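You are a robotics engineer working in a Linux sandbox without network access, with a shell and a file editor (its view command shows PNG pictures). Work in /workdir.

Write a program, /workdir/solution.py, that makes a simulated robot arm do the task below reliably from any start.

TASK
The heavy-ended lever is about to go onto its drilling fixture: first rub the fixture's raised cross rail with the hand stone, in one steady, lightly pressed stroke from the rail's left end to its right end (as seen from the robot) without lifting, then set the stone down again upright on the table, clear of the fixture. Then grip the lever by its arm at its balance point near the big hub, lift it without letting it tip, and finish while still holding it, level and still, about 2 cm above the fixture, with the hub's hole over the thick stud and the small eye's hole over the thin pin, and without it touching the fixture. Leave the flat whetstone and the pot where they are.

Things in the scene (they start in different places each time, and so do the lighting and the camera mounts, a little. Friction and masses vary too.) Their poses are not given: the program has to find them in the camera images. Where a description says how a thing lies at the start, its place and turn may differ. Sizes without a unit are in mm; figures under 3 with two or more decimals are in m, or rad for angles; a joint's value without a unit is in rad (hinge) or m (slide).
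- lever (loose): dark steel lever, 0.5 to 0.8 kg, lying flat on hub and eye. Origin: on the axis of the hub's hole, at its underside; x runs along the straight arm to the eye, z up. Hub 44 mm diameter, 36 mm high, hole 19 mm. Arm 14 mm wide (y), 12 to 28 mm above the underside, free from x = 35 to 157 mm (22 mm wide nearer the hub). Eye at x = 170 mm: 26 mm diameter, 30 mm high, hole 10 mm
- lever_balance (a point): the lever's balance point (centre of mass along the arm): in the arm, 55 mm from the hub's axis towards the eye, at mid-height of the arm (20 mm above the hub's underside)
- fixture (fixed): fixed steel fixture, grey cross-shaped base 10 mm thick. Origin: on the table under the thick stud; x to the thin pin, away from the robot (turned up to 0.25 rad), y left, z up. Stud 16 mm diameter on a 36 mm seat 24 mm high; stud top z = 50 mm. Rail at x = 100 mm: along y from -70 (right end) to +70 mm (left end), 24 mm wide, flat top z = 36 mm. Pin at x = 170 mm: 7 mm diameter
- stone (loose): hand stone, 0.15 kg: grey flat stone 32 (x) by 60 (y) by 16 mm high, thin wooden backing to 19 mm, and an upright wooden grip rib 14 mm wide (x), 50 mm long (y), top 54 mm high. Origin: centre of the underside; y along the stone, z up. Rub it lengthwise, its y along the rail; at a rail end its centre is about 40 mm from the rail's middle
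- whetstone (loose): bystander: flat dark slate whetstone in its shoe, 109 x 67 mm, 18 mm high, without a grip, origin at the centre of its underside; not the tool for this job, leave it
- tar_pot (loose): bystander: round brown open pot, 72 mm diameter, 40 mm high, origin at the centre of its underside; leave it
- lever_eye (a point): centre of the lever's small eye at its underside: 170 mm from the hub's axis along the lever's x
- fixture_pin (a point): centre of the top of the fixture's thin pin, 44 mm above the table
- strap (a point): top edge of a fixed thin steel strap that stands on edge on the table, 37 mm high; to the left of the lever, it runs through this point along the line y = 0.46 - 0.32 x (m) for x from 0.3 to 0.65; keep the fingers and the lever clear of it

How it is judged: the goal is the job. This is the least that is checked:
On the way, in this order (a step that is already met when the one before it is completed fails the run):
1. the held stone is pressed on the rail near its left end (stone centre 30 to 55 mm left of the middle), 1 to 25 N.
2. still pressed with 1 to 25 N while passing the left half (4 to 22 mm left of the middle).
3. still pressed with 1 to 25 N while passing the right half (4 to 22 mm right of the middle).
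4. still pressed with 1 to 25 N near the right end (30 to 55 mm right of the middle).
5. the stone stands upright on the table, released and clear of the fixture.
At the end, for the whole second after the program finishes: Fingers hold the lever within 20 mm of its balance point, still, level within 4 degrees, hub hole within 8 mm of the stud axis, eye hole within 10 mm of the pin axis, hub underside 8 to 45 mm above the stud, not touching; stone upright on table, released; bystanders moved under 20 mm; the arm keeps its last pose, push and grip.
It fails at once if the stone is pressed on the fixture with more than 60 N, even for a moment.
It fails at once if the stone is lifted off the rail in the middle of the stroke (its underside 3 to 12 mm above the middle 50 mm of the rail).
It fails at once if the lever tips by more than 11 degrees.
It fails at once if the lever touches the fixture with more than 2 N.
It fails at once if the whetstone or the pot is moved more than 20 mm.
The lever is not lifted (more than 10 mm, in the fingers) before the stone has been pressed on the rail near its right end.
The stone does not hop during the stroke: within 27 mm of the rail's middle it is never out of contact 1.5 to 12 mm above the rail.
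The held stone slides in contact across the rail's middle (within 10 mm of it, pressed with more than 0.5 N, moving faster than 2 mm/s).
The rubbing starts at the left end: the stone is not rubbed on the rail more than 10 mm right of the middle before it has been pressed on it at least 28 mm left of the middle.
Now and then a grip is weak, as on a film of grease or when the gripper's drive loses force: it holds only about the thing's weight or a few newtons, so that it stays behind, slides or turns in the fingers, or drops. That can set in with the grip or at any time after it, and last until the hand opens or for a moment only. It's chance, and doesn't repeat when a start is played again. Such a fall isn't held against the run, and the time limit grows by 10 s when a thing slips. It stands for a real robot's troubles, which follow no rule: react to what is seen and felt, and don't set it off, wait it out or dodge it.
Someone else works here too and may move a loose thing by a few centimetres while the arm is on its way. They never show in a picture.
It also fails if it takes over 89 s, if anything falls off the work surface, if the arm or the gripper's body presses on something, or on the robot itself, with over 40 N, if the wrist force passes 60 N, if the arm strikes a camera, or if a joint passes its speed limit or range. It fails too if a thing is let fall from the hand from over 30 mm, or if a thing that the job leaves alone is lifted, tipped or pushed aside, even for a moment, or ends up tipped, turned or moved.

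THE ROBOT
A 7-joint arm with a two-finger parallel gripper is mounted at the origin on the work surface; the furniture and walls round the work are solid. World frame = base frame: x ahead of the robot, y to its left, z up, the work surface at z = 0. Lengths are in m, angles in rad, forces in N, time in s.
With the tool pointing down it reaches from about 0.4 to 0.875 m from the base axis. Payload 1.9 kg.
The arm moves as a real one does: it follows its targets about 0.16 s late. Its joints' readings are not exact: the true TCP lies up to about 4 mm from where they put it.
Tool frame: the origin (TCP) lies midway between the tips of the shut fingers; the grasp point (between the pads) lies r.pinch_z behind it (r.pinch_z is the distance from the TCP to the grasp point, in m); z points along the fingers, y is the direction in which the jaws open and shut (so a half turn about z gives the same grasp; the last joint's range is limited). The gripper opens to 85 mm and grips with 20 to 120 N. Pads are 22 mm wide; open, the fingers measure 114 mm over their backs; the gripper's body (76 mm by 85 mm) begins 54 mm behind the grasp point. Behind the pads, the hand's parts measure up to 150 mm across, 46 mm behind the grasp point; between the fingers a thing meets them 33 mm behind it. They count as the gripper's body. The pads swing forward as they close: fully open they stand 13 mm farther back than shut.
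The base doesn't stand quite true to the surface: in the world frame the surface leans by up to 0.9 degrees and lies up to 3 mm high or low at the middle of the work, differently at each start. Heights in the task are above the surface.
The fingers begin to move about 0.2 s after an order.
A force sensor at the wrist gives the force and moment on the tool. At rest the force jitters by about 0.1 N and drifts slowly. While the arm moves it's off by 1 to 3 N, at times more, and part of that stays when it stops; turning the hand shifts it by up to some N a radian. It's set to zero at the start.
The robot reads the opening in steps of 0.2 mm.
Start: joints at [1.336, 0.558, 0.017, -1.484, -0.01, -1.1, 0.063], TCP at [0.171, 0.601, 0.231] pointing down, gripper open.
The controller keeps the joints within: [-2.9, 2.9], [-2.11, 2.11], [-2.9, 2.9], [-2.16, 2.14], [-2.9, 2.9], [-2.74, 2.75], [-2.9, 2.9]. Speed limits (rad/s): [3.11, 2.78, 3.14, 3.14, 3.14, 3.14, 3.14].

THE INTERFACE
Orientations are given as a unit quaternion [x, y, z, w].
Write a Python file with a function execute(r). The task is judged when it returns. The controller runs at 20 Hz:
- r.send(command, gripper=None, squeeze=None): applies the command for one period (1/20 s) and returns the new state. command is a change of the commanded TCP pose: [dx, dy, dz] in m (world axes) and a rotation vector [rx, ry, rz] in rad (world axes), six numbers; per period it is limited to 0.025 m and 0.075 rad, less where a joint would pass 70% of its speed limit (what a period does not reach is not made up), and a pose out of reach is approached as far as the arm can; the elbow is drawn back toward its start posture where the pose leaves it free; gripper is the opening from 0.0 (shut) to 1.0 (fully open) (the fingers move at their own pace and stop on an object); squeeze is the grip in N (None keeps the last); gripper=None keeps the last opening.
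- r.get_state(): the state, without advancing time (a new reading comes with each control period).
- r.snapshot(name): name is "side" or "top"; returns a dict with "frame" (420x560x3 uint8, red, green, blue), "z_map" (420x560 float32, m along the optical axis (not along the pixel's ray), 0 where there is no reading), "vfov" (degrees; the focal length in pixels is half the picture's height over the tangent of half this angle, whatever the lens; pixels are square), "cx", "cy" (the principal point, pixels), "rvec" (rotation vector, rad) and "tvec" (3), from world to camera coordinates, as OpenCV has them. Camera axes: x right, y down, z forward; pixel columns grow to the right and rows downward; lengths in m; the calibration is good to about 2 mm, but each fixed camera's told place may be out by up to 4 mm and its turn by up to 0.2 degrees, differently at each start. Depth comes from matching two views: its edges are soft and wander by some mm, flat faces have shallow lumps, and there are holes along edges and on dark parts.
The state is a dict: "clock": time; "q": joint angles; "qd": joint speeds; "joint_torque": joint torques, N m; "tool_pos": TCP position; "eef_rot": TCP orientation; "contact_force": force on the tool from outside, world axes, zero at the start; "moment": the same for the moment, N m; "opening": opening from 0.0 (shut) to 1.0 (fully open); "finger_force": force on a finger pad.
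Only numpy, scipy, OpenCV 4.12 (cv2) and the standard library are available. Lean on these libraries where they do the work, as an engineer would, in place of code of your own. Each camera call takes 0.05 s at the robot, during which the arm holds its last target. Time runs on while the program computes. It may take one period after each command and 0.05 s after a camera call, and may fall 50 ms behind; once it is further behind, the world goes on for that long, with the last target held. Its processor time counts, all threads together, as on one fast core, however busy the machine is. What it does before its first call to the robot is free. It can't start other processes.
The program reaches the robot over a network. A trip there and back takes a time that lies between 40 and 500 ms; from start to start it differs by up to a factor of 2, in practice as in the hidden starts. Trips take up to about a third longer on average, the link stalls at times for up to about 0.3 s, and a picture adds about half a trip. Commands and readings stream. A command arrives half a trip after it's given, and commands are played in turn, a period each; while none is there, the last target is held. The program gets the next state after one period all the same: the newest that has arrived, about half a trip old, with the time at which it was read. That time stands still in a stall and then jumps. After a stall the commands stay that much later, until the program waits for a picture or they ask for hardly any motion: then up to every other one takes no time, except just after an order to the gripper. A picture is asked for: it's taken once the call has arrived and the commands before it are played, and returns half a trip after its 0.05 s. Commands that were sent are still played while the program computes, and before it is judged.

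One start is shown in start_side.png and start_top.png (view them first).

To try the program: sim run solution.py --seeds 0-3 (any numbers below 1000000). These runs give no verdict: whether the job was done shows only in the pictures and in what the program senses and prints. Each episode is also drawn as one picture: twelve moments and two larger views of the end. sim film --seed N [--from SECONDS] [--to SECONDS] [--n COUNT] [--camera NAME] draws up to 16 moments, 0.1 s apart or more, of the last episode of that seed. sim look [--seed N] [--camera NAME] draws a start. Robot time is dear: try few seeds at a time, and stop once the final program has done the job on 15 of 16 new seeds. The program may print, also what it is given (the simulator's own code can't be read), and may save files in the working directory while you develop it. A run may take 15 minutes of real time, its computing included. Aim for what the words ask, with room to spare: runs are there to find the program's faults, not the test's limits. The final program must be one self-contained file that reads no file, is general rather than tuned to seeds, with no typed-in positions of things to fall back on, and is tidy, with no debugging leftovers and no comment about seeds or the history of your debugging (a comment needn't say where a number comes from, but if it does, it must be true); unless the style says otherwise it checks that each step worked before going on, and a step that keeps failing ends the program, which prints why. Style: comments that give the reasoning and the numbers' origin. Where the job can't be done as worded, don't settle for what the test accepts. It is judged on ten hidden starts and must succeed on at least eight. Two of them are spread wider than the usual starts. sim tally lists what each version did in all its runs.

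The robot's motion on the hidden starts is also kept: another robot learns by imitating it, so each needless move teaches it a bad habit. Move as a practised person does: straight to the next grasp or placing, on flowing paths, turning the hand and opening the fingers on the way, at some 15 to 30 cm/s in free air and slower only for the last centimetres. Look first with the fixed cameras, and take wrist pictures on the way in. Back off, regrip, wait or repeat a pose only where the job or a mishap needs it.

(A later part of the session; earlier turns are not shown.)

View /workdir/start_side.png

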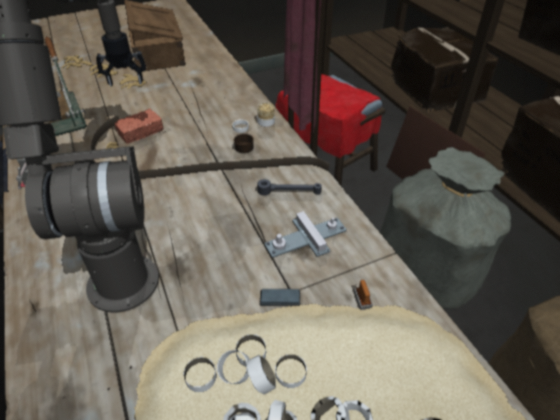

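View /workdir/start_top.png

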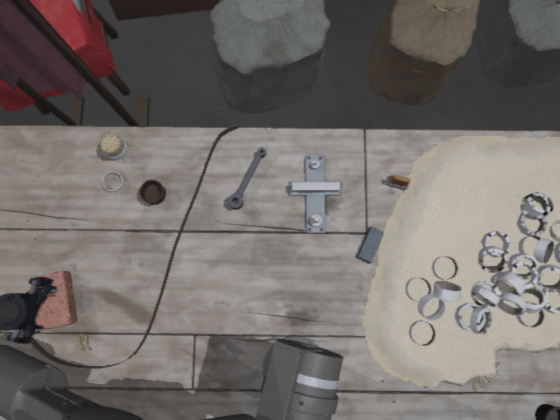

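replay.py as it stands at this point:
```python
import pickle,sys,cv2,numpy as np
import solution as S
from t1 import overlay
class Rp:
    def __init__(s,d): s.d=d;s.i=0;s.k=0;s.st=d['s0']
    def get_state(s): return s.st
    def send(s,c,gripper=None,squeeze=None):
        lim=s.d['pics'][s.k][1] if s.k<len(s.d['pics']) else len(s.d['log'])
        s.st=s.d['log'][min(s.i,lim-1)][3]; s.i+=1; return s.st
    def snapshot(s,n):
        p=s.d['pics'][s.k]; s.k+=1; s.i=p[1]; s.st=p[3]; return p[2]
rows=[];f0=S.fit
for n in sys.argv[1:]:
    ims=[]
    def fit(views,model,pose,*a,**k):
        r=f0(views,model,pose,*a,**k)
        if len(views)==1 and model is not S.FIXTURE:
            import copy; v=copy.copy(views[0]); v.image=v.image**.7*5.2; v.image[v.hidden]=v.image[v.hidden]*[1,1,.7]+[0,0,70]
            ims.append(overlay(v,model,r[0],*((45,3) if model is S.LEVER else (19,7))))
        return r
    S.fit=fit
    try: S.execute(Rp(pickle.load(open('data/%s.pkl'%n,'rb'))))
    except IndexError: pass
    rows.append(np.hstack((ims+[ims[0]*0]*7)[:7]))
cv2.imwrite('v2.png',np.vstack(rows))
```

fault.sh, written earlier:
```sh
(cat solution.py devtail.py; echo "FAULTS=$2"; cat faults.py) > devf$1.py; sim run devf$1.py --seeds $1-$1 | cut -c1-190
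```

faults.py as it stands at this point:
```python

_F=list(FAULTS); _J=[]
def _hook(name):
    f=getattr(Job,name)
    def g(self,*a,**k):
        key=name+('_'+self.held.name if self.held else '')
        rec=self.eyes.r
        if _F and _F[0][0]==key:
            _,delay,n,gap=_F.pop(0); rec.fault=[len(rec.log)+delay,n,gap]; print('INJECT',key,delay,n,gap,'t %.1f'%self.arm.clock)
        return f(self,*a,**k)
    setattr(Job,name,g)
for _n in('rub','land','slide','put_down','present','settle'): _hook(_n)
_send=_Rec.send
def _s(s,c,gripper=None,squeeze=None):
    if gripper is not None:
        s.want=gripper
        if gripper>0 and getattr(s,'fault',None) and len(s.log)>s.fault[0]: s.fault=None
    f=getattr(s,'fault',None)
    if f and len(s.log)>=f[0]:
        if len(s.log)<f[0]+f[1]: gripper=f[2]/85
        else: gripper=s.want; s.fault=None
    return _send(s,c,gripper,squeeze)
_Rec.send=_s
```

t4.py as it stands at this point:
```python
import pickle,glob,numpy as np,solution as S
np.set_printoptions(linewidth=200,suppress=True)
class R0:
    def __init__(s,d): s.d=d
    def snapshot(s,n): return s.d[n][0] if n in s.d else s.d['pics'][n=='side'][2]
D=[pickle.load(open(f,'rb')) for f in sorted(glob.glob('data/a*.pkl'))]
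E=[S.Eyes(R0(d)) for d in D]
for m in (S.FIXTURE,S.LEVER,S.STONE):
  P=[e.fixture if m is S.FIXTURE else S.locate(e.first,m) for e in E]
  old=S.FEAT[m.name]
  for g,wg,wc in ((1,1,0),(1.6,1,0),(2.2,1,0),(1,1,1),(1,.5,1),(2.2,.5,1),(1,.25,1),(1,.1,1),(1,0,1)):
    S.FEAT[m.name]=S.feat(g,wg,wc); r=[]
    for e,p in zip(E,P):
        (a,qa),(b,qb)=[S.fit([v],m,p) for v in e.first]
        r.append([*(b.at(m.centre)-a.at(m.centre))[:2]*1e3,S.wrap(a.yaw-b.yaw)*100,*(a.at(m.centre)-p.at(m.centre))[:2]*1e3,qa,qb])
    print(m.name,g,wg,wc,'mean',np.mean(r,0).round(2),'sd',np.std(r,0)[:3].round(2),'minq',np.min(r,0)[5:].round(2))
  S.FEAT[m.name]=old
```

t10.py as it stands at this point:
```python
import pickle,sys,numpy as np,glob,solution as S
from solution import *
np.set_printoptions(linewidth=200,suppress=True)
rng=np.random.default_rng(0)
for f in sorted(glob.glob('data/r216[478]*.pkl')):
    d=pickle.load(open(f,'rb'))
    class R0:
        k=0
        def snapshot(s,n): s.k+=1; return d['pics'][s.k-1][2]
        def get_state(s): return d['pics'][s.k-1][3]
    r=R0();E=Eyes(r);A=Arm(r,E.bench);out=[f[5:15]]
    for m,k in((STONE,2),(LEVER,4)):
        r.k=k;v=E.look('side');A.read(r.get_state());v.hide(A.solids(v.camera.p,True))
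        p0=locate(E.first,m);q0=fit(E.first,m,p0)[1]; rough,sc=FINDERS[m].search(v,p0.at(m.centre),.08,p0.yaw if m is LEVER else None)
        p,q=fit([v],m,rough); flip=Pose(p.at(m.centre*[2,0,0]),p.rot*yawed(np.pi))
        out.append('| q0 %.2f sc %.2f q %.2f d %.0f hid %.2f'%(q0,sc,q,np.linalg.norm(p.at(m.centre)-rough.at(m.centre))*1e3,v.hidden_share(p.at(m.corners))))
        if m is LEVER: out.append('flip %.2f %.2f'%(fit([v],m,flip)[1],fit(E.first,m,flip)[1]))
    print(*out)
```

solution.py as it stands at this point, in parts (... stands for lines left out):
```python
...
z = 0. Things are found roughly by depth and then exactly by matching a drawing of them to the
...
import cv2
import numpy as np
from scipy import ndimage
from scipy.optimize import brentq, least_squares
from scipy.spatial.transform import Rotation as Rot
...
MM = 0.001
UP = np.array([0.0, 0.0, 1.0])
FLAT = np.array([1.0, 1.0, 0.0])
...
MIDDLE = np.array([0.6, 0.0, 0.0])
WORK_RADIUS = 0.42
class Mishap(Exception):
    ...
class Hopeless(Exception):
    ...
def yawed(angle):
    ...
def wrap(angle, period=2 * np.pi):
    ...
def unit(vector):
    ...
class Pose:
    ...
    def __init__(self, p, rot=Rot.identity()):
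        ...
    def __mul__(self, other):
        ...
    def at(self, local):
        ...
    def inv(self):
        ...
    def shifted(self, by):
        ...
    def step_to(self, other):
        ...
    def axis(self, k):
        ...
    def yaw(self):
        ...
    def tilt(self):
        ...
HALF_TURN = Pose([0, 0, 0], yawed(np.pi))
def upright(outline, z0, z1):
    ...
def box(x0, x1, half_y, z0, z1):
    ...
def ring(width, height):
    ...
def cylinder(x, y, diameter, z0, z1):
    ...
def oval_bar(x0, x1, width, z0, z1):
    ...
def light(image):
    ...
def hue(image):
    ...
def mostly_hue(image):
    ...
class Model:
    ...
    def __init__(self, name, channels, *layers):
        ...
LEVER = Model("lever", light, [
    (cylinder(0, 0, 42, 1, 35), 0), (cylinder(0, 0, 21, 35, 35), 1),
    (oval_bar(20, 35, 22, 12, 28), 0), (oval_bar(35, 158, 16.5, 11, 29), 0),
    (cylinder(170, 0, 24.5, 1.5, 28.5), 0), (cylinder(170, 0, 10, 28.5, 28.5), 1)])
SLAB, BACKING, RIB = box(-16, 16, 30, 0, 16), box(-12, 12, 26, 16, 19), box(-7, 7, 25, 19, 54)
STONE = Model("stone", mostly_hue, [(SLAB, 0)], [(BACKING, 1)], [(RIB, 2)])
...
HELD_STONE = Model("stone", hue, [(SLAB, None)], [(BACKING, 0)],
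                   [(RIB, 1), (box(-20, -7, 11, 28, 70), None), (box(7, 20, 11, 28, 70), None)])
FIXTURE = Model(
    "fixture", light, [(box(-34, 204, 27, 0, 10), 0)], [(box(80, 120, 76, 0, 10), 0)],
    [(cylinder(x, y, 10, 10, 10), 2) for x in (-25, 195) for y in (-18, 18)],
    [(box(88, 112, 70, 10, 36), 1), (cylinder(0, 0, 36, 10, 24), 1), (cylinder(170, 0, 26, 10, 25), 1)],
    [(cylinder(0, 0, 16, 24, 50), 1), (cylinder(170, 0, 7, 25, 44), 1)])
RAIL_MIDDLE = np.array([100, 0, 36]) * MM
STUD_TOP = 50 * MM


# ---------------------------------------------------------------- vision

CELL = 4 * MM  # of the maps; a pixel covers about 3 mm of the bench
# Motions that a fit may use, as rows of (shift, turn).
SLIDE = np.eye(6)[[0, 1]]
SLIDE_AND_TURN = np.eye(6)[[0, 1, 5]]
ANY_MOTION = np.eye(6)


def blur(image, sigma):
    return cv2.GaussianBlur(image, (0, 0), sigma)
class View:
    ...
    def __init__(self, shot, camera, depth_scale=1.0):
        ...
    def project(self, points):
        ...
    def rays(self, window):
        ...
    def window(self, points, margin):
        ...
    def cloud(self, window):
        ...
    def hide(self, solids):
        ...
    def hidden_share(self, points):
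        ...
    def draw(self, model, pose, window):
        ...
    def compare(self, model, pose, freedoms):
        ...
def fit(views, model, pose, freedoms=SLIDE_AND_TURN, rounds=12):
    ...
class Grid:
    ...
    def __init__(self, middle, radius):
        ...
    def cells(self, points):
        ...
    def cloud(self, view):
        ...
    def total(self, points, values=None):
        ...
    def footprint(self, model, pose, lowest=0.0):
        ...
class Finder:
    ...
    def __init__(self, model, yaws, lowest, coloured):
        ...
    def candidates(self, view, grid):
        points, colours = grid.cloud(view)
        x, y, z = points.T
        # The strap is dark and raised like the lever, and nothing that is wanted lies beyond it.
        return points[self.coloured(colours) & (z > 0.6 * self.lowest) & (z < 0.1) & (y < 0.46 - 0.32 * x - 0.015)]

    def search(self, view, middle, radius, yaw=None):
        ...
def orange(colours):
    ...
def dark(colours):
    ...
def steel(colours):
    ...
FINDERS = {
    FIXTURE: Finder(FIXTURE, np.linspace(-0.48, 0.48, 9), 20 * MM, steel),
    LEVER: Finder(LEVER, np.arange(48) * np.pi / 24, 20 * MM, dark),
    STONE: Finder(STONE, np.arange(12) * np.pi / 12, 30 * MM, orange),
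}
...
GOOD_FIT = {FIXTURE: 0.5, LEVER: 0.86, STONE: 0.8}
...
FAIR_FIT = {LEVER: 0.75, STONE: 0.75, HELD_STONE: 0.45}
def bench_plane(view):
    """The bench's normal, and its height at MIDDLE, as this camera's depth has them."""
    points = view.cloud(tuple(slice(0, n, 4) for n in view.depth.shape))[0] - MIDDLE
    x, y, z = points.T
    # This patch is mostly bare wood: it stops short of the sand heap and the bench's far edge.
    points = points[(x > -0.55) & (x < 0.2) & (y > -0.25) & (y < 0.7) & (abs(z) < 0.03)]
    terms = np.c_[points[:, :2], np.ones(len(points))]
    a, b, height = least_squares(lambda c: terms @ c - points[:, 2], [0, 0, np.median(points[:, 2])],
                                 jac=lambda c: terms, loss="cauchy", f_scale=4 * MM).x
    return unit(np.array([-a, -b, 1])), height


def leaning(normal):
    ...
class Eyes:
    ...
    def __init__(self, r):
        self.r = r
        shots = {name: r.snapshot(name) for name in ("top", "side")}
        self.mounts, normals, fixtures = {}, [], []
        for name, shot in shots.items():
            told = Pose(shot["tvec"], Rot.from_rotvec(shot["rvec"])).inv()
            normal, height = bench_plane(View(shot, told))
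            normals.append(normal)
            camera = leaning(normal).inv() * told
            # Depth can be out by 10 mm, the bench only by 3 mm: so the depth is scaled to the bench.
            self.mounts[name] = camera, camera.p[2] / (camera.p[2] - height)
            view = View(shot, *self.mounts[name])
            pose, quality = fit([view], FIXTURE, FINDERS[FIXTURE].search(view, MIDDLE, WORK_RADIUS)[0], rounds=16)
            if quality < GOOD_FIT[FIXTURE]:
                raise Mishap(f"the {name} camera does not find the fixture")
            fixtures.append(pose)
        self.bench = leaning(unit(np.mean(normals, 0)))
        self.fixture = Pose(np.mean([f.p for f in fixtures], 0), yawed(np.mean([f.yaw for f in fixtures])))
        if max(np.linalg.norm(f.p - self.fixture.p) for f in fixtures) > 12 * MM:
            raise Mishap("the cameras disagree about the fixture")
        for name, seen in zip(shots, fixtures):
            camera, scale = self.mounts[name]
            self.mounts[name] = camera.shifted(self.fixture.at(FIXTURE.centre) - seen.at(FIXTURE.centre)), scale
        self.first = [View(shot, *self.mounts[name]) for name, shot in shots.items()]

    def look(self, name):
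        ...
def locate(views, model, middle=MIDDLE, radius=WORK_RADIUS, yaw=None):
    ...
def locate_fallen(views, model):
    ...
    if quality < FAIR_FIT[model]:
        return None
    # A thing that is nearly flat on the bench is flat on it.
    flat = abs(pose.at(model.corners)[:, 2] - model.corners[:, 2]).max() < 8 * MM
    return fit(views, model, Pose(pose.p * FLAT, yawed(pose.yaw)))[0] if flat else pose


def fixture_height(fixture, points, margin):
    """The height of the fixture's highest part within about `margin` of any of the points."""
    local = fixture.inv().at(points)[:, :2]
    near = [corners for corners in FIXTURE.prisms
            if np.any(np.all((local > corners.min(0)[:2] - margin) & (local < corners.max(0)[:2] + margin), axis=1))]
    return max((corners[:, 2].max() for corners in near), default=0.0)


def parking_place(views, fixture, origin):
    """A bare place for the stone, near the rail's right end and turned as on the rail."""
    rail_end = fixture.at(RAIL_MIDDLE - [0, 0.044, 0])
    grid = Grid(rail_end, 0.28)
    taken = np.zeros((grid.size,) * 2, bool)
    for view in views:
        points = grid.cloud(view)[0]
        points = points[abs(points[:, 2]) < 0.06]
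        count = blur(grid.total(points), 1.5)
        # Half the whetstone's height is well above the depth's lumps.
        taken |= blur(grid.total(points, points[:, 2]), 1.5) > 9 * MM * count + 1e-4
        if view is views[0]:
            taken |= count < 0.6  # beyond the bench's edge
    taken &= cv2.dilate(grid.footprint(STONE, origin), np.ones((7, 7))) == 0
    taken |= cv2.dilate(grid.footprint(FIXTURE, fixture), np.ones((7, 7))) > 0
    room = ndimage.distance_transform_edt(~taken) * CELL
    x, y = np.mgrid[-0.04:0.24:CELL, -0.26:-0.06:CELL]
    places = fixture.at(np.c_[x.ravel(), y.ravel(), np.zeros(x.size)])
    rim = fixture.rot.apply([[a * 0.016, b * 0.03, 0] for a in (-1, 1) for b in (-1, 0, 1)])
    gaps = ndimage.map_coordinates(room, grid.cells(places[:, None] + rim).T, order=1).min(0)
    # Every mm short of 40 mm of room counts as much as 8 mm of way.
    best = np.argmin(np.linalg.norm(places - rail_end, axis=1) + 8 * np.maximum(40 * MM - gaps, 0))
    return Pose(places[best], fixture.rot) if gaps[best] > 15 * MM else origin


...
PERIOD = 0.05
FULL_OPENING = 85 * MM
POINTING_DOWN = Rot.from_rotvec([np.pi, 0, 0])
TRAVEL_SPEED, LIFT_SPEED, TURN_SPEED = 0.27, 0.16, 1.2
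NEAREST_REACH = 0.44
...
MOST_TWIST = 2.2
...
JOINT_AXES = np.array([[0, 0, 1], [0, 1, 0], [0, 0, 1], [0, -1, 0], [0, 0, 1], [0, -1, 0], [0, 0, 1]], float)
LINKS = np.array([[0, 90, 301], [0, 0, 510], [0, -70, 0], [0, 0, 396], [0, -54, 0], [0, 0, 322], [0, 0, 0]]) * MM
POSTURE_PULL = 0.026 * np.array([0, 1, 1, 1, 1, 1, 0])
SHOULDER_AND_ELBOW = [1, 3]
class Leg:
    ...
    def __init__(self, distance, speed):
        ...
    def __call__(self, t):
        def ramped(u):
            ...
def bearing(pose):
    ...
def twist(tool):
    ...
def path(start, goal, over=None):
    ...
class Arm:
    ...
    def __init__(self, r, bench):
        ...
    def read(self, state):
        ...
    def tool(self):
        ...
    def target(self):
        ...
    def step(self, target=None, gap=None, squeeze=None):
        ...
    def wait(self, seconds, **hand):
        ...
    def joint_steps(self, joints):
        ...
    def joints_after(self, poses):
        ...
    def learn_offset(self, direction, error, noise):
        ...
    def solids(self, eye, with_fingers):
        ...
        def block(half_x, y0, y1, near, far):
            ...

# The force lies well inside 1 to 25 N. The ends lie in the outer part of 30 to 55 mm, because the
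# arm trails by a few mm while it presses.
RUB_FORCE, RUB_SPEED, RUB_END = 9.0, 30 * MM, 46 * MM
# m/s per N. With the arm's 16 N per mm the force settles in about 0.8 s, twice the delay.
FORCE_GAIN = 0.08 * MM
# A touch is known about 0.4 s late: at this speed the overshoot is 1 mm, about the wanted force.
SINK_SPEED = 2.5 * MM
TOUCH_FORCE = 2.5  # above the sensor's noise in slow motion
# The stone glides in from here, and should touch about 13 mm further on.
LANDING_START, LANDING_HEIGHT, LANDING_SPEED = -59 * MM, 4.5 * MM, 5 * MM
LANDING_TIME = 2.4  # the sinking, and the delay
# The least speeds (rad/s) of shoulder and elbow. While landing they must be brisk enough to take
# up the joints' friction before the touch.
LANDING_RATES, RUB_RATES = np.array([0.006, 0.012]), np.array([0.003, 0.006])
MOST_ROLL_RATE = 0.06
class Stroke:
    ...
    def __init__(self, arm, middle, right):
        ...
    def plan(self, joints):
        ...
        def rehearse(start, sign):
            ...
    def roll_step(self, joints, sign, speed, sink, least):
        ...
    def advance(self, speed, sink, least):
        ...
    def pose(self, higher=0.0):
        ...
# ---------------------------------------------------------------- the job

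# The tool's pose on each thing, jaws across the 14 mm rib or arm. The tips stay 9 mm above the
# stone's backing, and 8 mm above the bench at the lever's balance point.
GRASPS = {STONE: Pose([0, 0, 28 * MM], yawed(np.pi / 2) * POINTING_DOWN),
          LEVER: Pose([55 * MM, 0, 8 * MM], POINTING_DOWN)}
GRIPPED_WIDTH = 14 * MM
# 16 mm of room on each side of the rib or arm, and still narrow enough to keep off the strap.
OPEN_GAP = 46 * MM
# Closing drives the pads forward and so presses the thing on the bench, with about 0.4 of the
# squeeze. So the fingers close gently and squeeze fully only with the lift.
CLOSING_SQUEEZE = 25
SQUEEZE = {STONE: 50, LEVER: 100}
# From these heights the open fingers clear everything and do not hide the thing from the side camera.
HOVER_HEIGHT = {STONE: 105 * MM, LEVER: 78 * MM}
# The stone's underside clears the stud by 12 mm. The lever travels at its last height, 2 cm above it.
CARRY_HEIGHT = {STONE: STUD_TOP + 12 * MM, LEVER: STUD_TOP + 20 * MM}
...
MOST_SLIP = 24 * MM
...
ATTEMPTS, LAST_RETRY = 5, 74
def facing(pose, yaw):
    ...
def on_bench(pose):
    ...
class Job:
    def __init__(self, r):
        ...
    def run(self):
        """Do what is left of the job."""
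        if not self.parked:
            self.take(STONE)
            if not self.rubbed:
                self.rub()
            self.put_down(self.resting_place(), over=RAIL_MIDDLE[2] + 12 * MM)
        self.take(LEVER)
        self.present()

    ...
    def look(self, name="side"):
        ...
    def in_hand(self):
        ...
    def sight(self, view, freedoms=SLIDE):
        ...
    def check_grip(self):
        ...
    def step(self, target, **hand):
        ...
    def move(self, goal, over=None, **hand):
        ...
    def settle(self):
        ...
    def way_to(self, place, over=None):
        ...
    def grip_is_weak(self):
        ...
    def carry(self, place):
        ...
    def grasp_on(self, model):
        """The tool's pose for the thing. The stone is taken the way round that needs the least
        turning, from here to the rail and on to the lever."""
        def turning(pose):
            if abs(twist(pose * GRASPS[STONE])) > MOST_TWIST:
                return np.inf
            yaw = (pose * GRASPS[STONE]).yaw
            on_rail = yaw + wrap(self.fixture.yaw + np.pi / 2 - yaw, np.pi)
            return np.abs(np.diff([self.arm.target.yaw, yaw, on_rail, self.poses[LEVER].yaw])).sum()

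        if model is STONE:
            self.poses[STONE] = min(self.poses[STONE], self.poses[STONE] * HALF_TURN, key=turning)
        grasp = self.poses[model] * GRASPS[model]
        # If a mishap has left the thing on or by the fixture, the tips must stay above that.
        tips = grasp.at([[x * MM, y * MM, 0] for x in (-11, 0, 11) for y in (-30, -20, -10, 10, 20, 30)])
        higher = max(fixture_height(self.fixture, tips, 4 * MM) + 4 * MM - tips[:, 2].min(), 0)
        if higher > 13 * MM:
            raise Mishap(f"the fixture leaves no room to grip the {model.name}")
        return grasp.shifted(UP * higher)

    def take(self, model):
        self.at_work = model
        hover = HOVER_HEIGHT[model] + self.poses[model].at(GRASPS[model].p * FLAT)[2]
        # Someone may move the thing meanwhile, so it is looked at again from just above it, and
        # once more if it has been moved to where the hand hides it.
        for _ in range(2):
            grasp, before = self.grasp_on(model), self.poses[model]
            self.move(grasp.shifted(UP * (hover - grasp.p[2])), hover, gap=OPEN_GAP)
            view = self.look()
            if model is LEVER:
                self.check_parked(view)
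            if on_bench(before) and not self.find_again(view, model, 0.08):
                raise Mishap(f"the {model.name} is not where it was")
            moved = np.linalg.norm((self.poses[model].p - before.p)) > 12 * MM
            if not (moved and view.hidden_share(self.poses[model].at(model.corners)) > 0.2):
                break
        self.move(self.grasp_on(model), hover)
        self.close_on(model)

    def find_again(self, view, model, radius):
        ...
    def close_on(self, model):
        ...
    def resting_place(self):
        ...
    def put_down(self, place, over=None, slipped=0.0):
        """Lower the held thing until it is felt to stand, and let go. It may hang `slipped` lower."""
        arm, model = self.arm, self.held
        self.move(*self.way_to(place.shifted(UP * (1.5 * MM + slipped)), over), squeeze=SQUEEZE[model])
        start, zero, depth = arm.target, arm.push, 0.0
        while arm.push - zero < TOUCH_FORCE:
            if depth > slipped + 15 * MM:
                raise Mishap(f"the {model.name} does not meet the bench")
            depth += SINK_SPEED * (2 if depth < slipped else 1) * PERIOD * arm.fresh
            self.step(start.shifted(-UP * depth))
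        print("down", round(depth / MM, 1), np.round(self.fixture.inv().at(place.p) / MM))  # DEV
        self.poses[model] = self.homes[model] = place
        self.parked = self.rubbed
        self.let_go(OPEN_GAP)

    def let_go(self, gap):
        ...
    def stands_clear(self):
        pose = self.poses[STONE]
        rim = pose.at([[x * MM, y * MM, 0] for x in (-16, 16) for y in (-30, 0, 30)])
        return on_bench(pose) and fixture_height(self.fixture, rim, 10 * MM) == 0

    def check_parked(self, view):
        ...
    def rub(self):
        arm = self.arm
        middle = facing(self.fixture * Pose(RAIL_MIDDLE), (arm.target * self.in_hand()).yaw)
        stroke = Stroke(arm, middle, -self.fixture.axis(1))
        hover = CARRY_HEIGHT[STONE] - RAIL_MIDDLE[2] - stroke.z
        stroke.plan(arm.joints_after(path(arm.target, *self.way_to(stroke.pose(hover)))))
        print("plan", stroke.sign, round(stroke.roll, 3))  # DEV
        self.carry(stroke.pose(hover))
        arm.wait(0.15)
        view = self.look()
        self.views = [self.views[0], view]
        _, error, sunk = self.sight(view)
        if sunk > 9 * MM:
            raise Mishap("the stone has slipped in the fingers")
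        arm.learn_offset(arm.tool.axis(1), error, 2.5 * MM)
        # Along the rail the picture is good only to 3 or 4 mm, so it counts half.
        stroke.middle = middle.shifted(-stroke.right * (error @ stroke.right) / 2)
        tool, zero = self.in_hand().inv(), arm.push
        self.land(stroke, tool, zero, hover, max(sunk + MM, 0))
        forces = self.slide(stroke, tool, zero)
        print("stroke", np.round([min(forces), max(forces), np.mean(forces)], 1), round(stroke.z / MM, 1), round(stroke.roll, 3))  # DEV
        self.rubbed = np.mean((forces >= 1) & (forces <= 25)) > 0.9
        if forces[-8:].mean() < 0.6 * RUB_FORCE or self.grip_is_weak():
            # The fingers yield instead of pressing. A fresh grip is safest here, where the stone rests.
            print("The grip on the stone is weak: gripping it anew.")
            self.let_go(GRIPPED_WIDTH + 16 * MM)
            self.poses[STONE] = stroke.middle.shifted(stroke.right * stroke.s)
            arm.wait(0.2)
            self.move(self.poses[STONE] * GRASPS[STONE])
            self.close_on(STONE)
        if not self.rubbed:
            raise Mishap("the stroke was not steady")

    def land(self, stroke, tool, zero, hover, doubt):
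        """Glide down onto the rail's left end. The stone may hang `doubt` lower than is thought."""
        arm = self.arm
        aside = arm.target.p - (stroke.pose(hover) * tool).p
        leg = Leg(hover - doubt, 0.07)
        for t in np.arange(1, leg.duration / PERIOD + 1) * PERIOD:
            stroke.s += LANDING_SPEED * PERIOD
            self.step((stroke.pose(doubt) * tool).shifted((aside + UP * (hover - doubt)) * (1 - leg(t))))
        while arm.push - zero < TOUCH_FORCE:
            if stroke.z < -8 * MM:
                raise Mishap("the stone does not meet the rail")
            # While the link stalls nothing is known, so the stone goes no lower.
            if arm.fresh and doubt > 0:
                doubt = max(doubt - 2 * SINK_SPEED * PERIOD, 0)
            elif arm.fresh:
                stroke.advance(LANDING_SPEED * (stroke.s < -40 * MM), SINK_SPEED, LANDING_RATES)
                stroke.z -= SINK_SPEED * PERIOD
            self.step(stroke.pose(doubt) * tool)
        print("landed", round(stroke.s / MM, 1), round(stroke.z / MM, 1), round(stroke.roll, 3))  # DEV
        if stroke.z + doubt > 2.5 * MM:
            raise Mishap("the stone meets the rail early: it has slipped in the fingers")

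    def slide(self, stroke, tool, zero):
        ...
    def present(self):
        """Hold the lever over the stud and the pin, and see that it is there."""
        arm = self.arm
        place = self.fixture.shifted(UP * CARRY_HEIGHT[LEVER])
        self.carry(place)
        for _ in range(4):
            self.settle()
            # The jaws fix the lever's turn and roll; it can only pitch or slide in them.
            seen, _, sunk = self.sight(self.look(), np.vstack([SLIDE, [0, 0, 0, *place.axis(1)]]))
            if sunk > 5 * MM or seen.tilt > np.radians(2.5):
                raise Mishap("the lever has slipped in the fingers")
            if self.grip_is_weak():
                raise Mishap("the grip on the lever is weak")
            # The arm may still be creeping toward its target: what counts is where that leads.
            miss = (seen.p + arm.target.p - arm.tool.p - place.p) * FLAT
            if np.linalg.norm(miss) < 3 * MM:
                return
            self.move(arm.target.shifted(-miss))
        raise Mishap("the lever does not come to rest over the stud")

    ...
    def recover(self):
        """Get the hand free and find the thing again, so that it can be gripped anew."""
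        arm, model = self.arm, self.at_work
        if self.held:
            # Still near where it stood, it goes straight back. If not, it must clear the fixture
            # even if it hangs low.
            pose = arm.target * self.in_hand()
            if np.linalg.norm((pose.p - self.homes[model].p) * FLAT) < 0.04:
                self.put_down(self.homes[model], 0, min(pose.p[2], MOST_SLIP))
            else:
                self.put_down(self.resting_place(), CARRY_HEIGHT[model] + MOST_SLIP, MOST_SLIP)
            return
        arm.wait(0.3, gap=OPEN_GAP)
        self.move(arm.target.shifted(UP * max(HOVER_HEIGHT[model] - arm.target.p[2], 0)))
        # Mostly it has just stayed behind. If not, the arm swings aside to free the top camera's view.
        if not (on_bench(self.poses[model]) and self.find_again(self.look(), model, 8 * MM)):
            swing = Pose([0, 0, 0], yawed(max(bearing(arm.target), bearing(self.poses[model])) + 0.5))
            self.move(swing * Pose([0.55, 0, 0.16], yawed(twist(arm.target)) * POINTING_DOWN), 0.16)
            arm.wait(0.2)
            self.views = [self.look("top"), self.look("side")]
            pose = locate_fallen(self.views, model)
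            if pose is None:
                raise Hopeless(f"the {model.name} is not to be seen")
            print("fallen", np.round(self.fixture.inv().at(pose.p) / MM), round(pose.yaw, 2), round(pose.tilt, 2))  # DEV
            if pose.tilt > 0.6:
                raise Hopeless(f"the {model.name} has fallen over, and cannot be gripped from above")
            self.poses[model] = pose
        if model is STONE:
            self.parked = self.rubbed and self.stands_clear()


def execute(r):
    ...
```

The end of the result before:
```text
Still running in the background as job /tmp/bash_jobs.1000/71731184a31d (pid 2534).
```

```bash
J=/tmp/bash_jobs.1000/71731184a31d; cat $J/stdout $J/stderr; ps aux | grep python | head; kill -- -$(cat $J/pid)
```

```text
agent     2565  0.0  0.0   4320  2616 ?        S    07:39   0:00 grep python
```

```bash
cd /workdir; sed -i 's/        s.st=s.d\[.log.\]\[min/        if s.i>lim+80: raise IndexError\n&/' replay.py; export OMP_NUM_THREADS=1 OPENBLAS_NUM_THREADS=1; timeout 200 python3 replay.py r216421898 r216483277 r216482727 r216485985 r216747993 r216743837 r216743269 r216744503 r216803144 r216801390 r216798324 r216812215 | grep -E "sight stone|Try|Stop" | cut -c1-100; timeout 100 python3 - <<'E'
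import pickle,glob,numpy as np
for f in sorted(glob.glob('/workdir/data/r216[78]*.pkl')):
    d=pickle.load(open(f,'rb'));L=d['log']
    for sq in (50,100):
        i=[k for k,l in enumerate(L) if l[2]==sq][0]; t0=L[i-1][3]['clock']
        t0=max([t0]+[p[3]['clock'] for p in d['pics'] if p[1]==i])
        j=next(k for k in range(i,len(L)) if L[k][3]['finger_force']>.7*sq)
        print('%.2f/%.0f'%(L[j][3]['clock']-t0,min(l[3]['finger_force'] for l in L[j+2:j+40])),end=' ')
E
```

```text
sight stone [ 2.1  3.9 -0.1] sunk -4.2 tilt 1.6 q 0.95 off [0. 0. 0.] fix [104.2  65.   64.3]
sight stone [-3.4  1.5  0.2] sunk -0.2 tilt 3.5 q 0.94 off [0. 0. 0.] fix [97.4 61.6 62.8]
sight stone [-1.9  1.7  0.1] sunk 0.6 tilt 1.7 q 0.91 off [0. 0. 0.] fix [103.   57.6  63.1]
sight stone [-0.7 -0.5 -0. ] sunk 0.6 tilt 1.0 q 0.87 off [0. 0. 0.] fix [99.7 59.9 65.4]
Trying again: the stone is not where it was.
sight stone [-1.1  4.6 -0. ] sunk -4.3 tilt 0.2 q -3.86 off [0. 0. 0.] fix [256.6   8.1   6.7]
Trying again: the stone is not seen to sit in the fingers as it was gripped.
sight stone [-1.2  3.1  0. ] sunk -1.8 tilt 2.3 q 0.87 off [0. 0. 0.] fix [99.5 61.6 62.6]
sight stone [-2.4  1.4  0.2] sunk -0.3 tilt 5.4 q 0.95 off [0. 0. 0.] fix [100.1  60.7  64.7]
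sight stone [-2.7  5.3  0. ] sunk -3.7 tilt 0.8 q 0.84 off [0. 0. 0.] fix [99.1 64.2 64.2]
sight stone [-2.4  7.8  0.1] sunk -5.9 tilt 2.6 q 0.88 off [0. 0. 0.] fix [98.1 67.4 64.6]
sight stone [0.3 3.2 0. ] sunk -2.7 tilt 2.2 q 0.89 off [0. 0. 0.] fix [101.8  61.7  63.6]
sight stone [-0.6  2.1  0. ] sunk 1.1 tilt 1.8 q 0.95 off [0. 0. 0.] fix [101.   59.   62.1]
sight stone [-2.9  5.2  0.3] sunk -3.8 tilt 5.5 q 0.96 off [0. 0. 0.] fix [98.5 64.3 65.2]
0.24/55 0.23/103 0.20/49 0.18/103 0.32/54 0.26/103 0.22/50 0.22/103 0.20/54 0.21/98 0.20/50 0.18/103 0.26/54 0.21/103 0.47/55 0.30/103
```

```bash
cd /workdir; python3 - <<'E'
t=open('faults.py').read()
t=t.replace("        if len(s.log)<f[0]+f[1]: gripper=f[2]/85\n","        if f[2]<0: squeeze=-f[2]\n        elif len(s.log)<f[0]+f[1]: gripper=f[2]/85\n")
t+='''
_take=Job.take;_once=[1]
def _tk(self,model):
    if model is LEVER and _once and SHIFT: _once.pop(); p=self.poses[LEVER]; self.poses[LEVER]=Pose(p.p+SHIFT[:3],p.rot*yawed(SHIFT[3]))
    _take(self,model)
Job.take=_tk
'''
open('faults.py','w').write(t)
E
timeout 900 sh fault.sh 14 "[('rub_stone',22,1,14.3),('put_down_stone',0,0,20),('put_down_stone',12,12,20)];SHIFT=[0.01,-0.035,0,0.2]" &
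timeout 900 sh fault.sh 9 "[('slide_stone',55,14,16),('present_lever',0,999,-30),('present_lever',18,999,-30)];SHIFT=[-0.02,0.03,0,-0.2]" > o2.txt; wait; cat o2.txt
```

```text
seed 14: ran (52.91 s, 0.53 s of it while the program computed)
  peaks (forces smoothed over 0.04 s; joint_speed as a share of its limit): {'wrist_N': 40.9, 'joint_speed': 0.42}
  printed:
    refind stone [-3.1  1.4 -0. ] 0.021
    INJECT rub_stone 22 1 14.3 t 6.4
    plan -1 0.022
    Trying again: the grip on the stone is weak.
    INJECT put_down_stone 0 0 20 t 7.9
    down 18.3 [   8. -116.    0.]
    refind stone [-3.3 -7.1 -0. ] -0.016
    plan 1 -0.04
    sight stone [ 3.7 -2.6  0.2] sunk 0.3 tilt 2.3 q 0.9 off [0. 0. 0.] fix [96.  60.4 63.1]
    landed -43.7 -1.4 -0.004
    stroke [ 7.9 13.8  9.9] -0.8 -0.0
    INJECT put_down_stone 12 12 20 t 25.5
    Trying again: the stone has left the fingers.
    fallen [ 52. -91.   0.] 0.14 0.0
    refind stone [-0.6  1.5 -0. ] 0.003
    refind lever [-16.5  18.3   0. ] -0.223
    sight lever [0.6 0.5 0. ] sunk -0.4 tilt 0.0 q 0.96 off [-3.  -0.5  0. ] fix [ 85.6 179.5   0. ]
    sight lever [-3.9 -4.4  0. ] sunk 5.9 tilt 0.3 q 0.97 off [-3.  -0.1  0. ] fix [-3.  -4.2 69.6]
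    Trying again: the lever has slipped in the fingers.
    down 21.5 [ 86. 180.   0.]
    refind stone [-0.5 -0.6  0. ] 0.0
    refind lever [ 0.1 -0.2 -0. ] -0.005
    sight lever [ 0.4 -0.3 -0. ] sunk 0.3 tilt 0.0 q 0.97 off [-3.  -0.1  0. ] fix [ 8.640e+01  1.795e+02 -1.000e-01]
    sight lever [-0.1 -0.   0. ] sunk 0.1 tilt 0.4 q 0.99 off [-3.  -0.3  0. ] fix [ 0.7  0.1 69.5]
    Done: the lever is held over the fixture.
    r221340001 end 51.5
seed 14 drawn, picture: /workdir/pics/film_39_14.png
1 run
seed 9: ran (40.84 s, 0.27 s of it while the program computed)
  peaks (forces smoothed over 0.04 s; joint_speed as a share of its limit): {'wrist_N': 29.63, 'joint_speed': 0.43}; upsets: ['stone was moved 22 mm at 4.2 s']
  printed:
    refind stone [-19.1 -11.7   0. ] -0.014
    plan 1 -0.03
    sight stone [-1.3  3.1  0. ] sunk -1.7 tilt 1.8 q 0.85 off [0. 0. 0.] fix [99.4 61.6 62.9]
    landed -44.5 -1.0 -0.003
    INJECT slide_stone 55 14 16 t 11.9
    stroke [ 1.2 12.4  8.6] -0.7 -0.002
    The grip on the stone is weak: gripping it anew.
    down 2.6 [ 188. -116.    0.]
    refind stone [-6.  10.5  0. ] -0.015
    refind lever [ 27.3 -14.7   0. ] 0.19
    sight lever [-0.4 -1.5 -0. ] sunk 1.3 tilt 0.0 q 0.97 off [-1.1 -0.1  0. ] fix [ 80.8 253.8   1.8]
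    INJECT present_lever 0 999 -30 t 24.8
    Trying again: the grip on the lever is weak.
    down 27.1 [ 81. 255.   0.]
    refind stone [-0.2  0.4  0. ] -0.001
    refind lever [ 0.1 -0.4 -0. ] -0.005
    sight lever [ 0.1 -0.8 -0. ] sunk 0.7 tilt 0.0 q 0.98 off [-1.1 -1.6  0. ] fix [ 8.110e+01  2.545e+02 -1.000e-01]
    INJECT present_lever 18 999 -30 t 35.4
    sight lever [ 0.8  1.1 -0. ] sunk -1.4 tilt 0.2 q 0.99 off [-1.1 -2.   0. ] fix [ 1.   1.3 70.3]
    Done: the lever is held over the fixture.
    r221317137 end 39.4
seed 9 drawn, picture: /workdir/pics/film_40_9.png
1 run
```

```bash
cd /workdir; timeout 100 python3 - <<'E'
import pickle
d=pickle.load(open('data/r221340001.pkl','rb'));L=d['log'];print([(p[0],p[1]) for p in d['pics']])
i=[k for k,l in enumerate(L) if l[2]==100][0]
print(' '.join('%d:%.1f/%.0f/%.1f/%.0f'%(k,l[3]['tool_pos'][2]*1e3,l[3]['contact_force'][2],l[3]['opening']*85,l[3]['finger_force']) for k,l in enumerate(L) if i-6<k<i+50))
E
```

```text
[('top', 0), ('side', 0), ('side', 77), ('side', 269), ('side', 337), ('side', 530), ('top', 572), ('side', 572), ('side', 592), ('side', 627), ('side', 689), ('side', 834), ('side', 864), ('side', 925)]
622:8.0/-0/37.7/0 623:8.0/-0/30.3/0 624:8.0/-0/22.8/0 625:8.1/-0/17.9/0 626:8.2/8/13.3/27 627:8.2/6/13.3/27 628:8.2/6/13.3/27 629:8.2/6/13.3/27 630:8.4/29/11.5/103 631:8.4/17/11.5/101 632:8.4/14/11.5/101 633:8.4/11/11.5/101 634:8.4/11/11.5/101 635:8.4/11/11.5/101 636:8.9/-6/11.5/98 637:11.2/-8/11.5/98 638:15.9/-8/11.5/98 639:21.3/-8/11.5/98 640:27.7/-7/11.5/98 641:32.5/-7/11.5/98 642:40.5/-7/11.5/98 643:48.7/-6/11.5/98 644:57.9/-7/11.5/98 645:66.0/-6/11.5/98 646:72.3/-6/11.5/98 647:77.5/-4/11.5/98 648:79.5/-5/11.5/98 649:81.4/-5/11.5/98 650:81.8/-5/11.5/98 651:82.2/-6/11.5/98 652:82.4/-6/11.5/98 653:82.6/-5/11.5/98 654:82.7/-7/11.5/98 655:82.8/-7/11.5/98 656:82.9/-7/11.5/98 657:83.0/-7/11.5/98 658:83.2/-7/11.5/98 659:83.2/-7/11.5/98 660:83.3/-6/11.5/98 661:83.3/-7/11.5/98 662:83.3/-6/11.5/93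 663:82.9/-8/10.8/104 664:82.5/-7/10.8/104 665:82.1/-6/10.8/104 666:82.0/-6/10.8/104 667:81.9/-6/10.8/104 668:82.1/-6/10.8/104 669:82.2/-6/10.8/104 670:81.7/-6/10.8/104 671:81.1/-6/10.8/104 672:80.3/-6/10.8/104 673:79.5/-7/10.8/104 674:79.0/-7/10.8/104 675:78.4/-6/10.8/104 676:78.1/-6/10.8/104
```

```bash
cd /workdir; python3 - <<'E'
s=open('solution.py').read()
def rep(a,b):
    global s
    assert a in s,a
    s=s.replace(a,b)
rep('''STUD_TOP = 50 * MM
''','''STUD_TOP = 50 * MM
STRAP_TOP = 37 * MM


def beyond_strap(points):
    """Distance to the left of the strap's line."""
    return (points[:, 1] - (0.46 - 0.32 * points[:, 0])) / np.hypot(1, 0.32)
''')
rep('''        x, y, z = points.T
        # The strap is dark and raised like the lever, and nothing that is wanted lies beyond it.
        return points[self.coloured(colours) & (z > 0.6 * self.lowest) & (z < 0.1) & (y < 0.46 - 0.32 * x - 0.015)]
''','''        raised = (points[:, 2] > 0.6 * self.lowest) & (points[:, 2] < 0.1)
        # The strap is dark and raised like the lever, and nothing that is wanted lies beyond it.
        return points[raised & self.coloured(colours) & (beyond_strap(points) < -15 * MM)]
''')
a=s.index("def fixture_height");b=s.index("def parking_place")
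s=s[:a]+'''def obstacle_height(fixture, points, margin):
    """The height of the highest part of the fixture or the strap within about `margin` of the points."""
    local = fixture.inv().at(points)[:, :2]
    heights = [STRAP_TOP * np.any(abs(beyond_strap(points)) < margin)]
    for corners in FIXTURE.prisms:
        near = (local > corners.min(0)[:2] - margin) & (local < corners.max(0)[:2] + margin)
        heights.append(corners[:, 2].max() * near.all(1).any())
    return max(heights)


'''+s[b:]
s=s.replace("fixture_height(self.fixture, rim","obstacle_height(self.fixture, rim")
a=s.index("        # If a mishap has left the thing");b=s.index("    def take(")
s=s[:a]+'''        # Beside the strap or the fixture the fingers open less; failing that, they grip higher up.
        for gap in (OPEN_GAP, NARROW_GAP):
            across = np.linspace(GRIPPED_WIDTH / 2, gap / 2 + FINGER_THICKNESS, 5)
            tips = grasp.at([[x * MM, y, 0] for x in (-11, 0, 11) for y in (*across, *-across)])
            obstacle = obstacle_height(self.fixture, tips, 5 * MM)
            higher = max(obstacle + 4 * MM - tips[:, 2].min(), 0) if obstacle else 0
            if higher == 0:
                break
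        if higher > 13 * MM:
            raise Hopeless(f"there is no room for the fingers beside the {model.name}")
        return grasp.shifted(UP * higher), gap

'''+s[b:]
rep('''"""The tool's pose for the thing. The stone is taken the way round that needs the least
        turning, from here to the rail and on to the lever."""''','''"""The tool's pose and opening for the thing. The stone is taken the way round that needs
        the least turning, from here to the rail and on to the lever."""''')
rep('''            grasp, before = self.grasp_on(model), self.poses[model]
            self.move(grasp.shifted(UP * (hover - grasp.p[2])), hover, gap=OPEN_GAP)''','''            grasp, gap = self.grasp_on(model)
            before = self.poses[model]
            self.move(grasp.shifted(UP * (hover - grasp.p[2])), hover, gap=gap)''')
rep("        self.move(self.grasp_on(model), hover)\n","        grasp, gap = self.grasp_on(model)\n        self.move(grasp, hover, gap=gap)\n")
rep('''# 16 mm of room on each side of the rib or arm, and still narrow enough to keep off the strap.
OPEN_GAP = 46 * MM
''','''# 16 mm of room on each side of the rib or arm, or 8 mm in a tight place.
OPEN_GAP, NARROW_GAP = 46 * MM, 30 * MM
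FINGER_THICKNESS = (114 - 85) / 2 * MM
''')
rep("self.let_go(OPEN_GAP)","self.let_go(OPEN_GAP if model is STONE else NARROW_GAP)")
rep("arm.wait(0.3, gap=OPEN_GAP)","arm.wait(0.3, gap=NARROW_GAP)")
rep("depth += SINK_SPEED * (2 if depth < slipped else 1) * PERIOD","depth += (SEARCH_SPEED if depth < slipped else SINK_SPEED) * PERIOD")
rep("doubt - 2 * SINK_SPEED * PERIOD","doubt - SEARCH_SPEED * PERIOD")
rep("SINK_SPEED = 2.5 * MM\n","SINK_SPEED = 2.5 * MM\nSEARCH_SPEED = 4 * MM  # where a touch is possible but not expected: it would press with about 30 N\n")
a=s.index("        if forces[-8:].mean()");b=s.index("        if not self.rubbed:\n            raise")
s=s[:a]+'''        if forces[-8:].mean() < 0.6 * RUB_FORCE or self.grip_is_weak():
            # The fingers yield instead of pressing, and the stone may have trailed in them.
            # A fresh grip is safest here, where it rests on the rail.
            print("The grip on the stone is weak: gripping it anew.")
            seen, later, _ = self.sight(self.look())
            self.rubbed &= (error - later) @ stroke.right < 10 * MM
            self.poses[STONE] = middle.shifted((seen.p - middle.p) * FLAT)
            self.let_go(NARROW_GAP)
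            arm.wait(0.2)
            self.move(self.poses[STONE] * GRASPS[STONE])
            self.close_on(STONE)
'''+s[b:]
rep('raise Mishap("the stroke was not steady")','raise Mishap("the stroke was not steady from end to end")')
rep('''            seen, _, sunk = self.sight(self.look(), np.vstack([SLIDE, [0, 0, 0, *place.axis(1)]]))
            if sunk > 5 * MM or''','''            view = self.look()
            seen, _, sunk = self.sight(view, np.vstack([SLIDE, [0, 0, 0, *place.axis(1)]]))
            if sunk > 7 * MM or''')
rep('''            # The arm may still be creeping toward its target: what counts is where that leads.
            miss = (seen.p + arm.target.p - arm.tool.p - place.p) * FLAT
''','''            # Seen a little near, it may lie nearer or have sunk: halfway is good enough for both.
            ray = seen.p - view.camera.p
            hub = seen.p - ray / ray[2] * max(sunk, 0) / 2
            # The arm may still be creeping toward its target: what counts is where that leads.
            miss = (hub + arm.target.p - arm.tool.p - place.p) * FLAT
''')
rep('''            pose, quality = fit([view], FIXTURE, FINDERS[FIXTURE].search(view, MIDDLE, WORK_RADIUS)[0], rounds=16)
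''','''            area = (fixtures[0].at(FIXTURE.centre), 0.03) if fixtures else (MIDDLE, WORK_RADIUS)
            pose, quality = fit([view], FIXTURE, FINDERS[FIXTURE].search(view, *area)[0], rounds=16)
''')
open('solution.py','w').write(s)
E
cat > t14.py <<'E'
import pickle,sys,numpy as np,glob,solution as S
from solution import *
fs=sorted(glob.glob('data/a*.pkl'))+sorted(glob.glob('data/r216[478]*.pkl'))[-6:]
def run(sh,f):
    class R0:
        def snapshot(s,n): x=dict(sh[n]); x['frame']=np.clip(f(x['frame'].astype(float)),0,255).astype(np.uint8); return x
    try: E=Eyes(R0())
    except Mishap as e: return None
    return [E.fixture,locate(E.first,LEVER),locate(E.first,STONE)]
P={'dim':lambda x:x*.55,'bright':lambda x:x*1.35,'warm':lambda x:x*[1.1,1,.88],'cold':lambda x:x*[.9,1,1.12],'haze':lambda x:x*.7+55,'green':lambda x:x*[.93,1.06,.95]}
bad={k:[] for k in P}
for f in fs:
    d=pickle.load(open(f,'rb'));sh={'top':d['top'][0],'side':d['side'][0]} if 'top' in d else {p[0]:p[2] for p in d['pics'][:2]}
    ref=run(sh,lambda x:x)
    for k,g in P.items():
        r=run(sh,g)
        if r is None: bad[k].append('fix');continue
        for n,a,b in zip('FLS',r,ref):
            if a is None or np.linalg.norm(a.p-b.p)>.003: bad[k].append(n)
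print(len(fs),bad)
E
export OMP_NUM_THREADS=1 OPENBLAS_NUM_THREADS=1; timeout 600 python3 t14.py
```

```text
18 {'dim': ['S'], 'bright': [], 'warm': ['fix', 'fix', 'fix', 'fix', 'fix', 'fix', 'fix', 'fix', 'fix', 'fix', 'fix', 'fix', 'fix', 'fix', 'fix', 'fix', 'fix', 'fix'], 'cold': ['S'], 'haze': [], 'green': ['S', 'S', 'S', 'S']}
```

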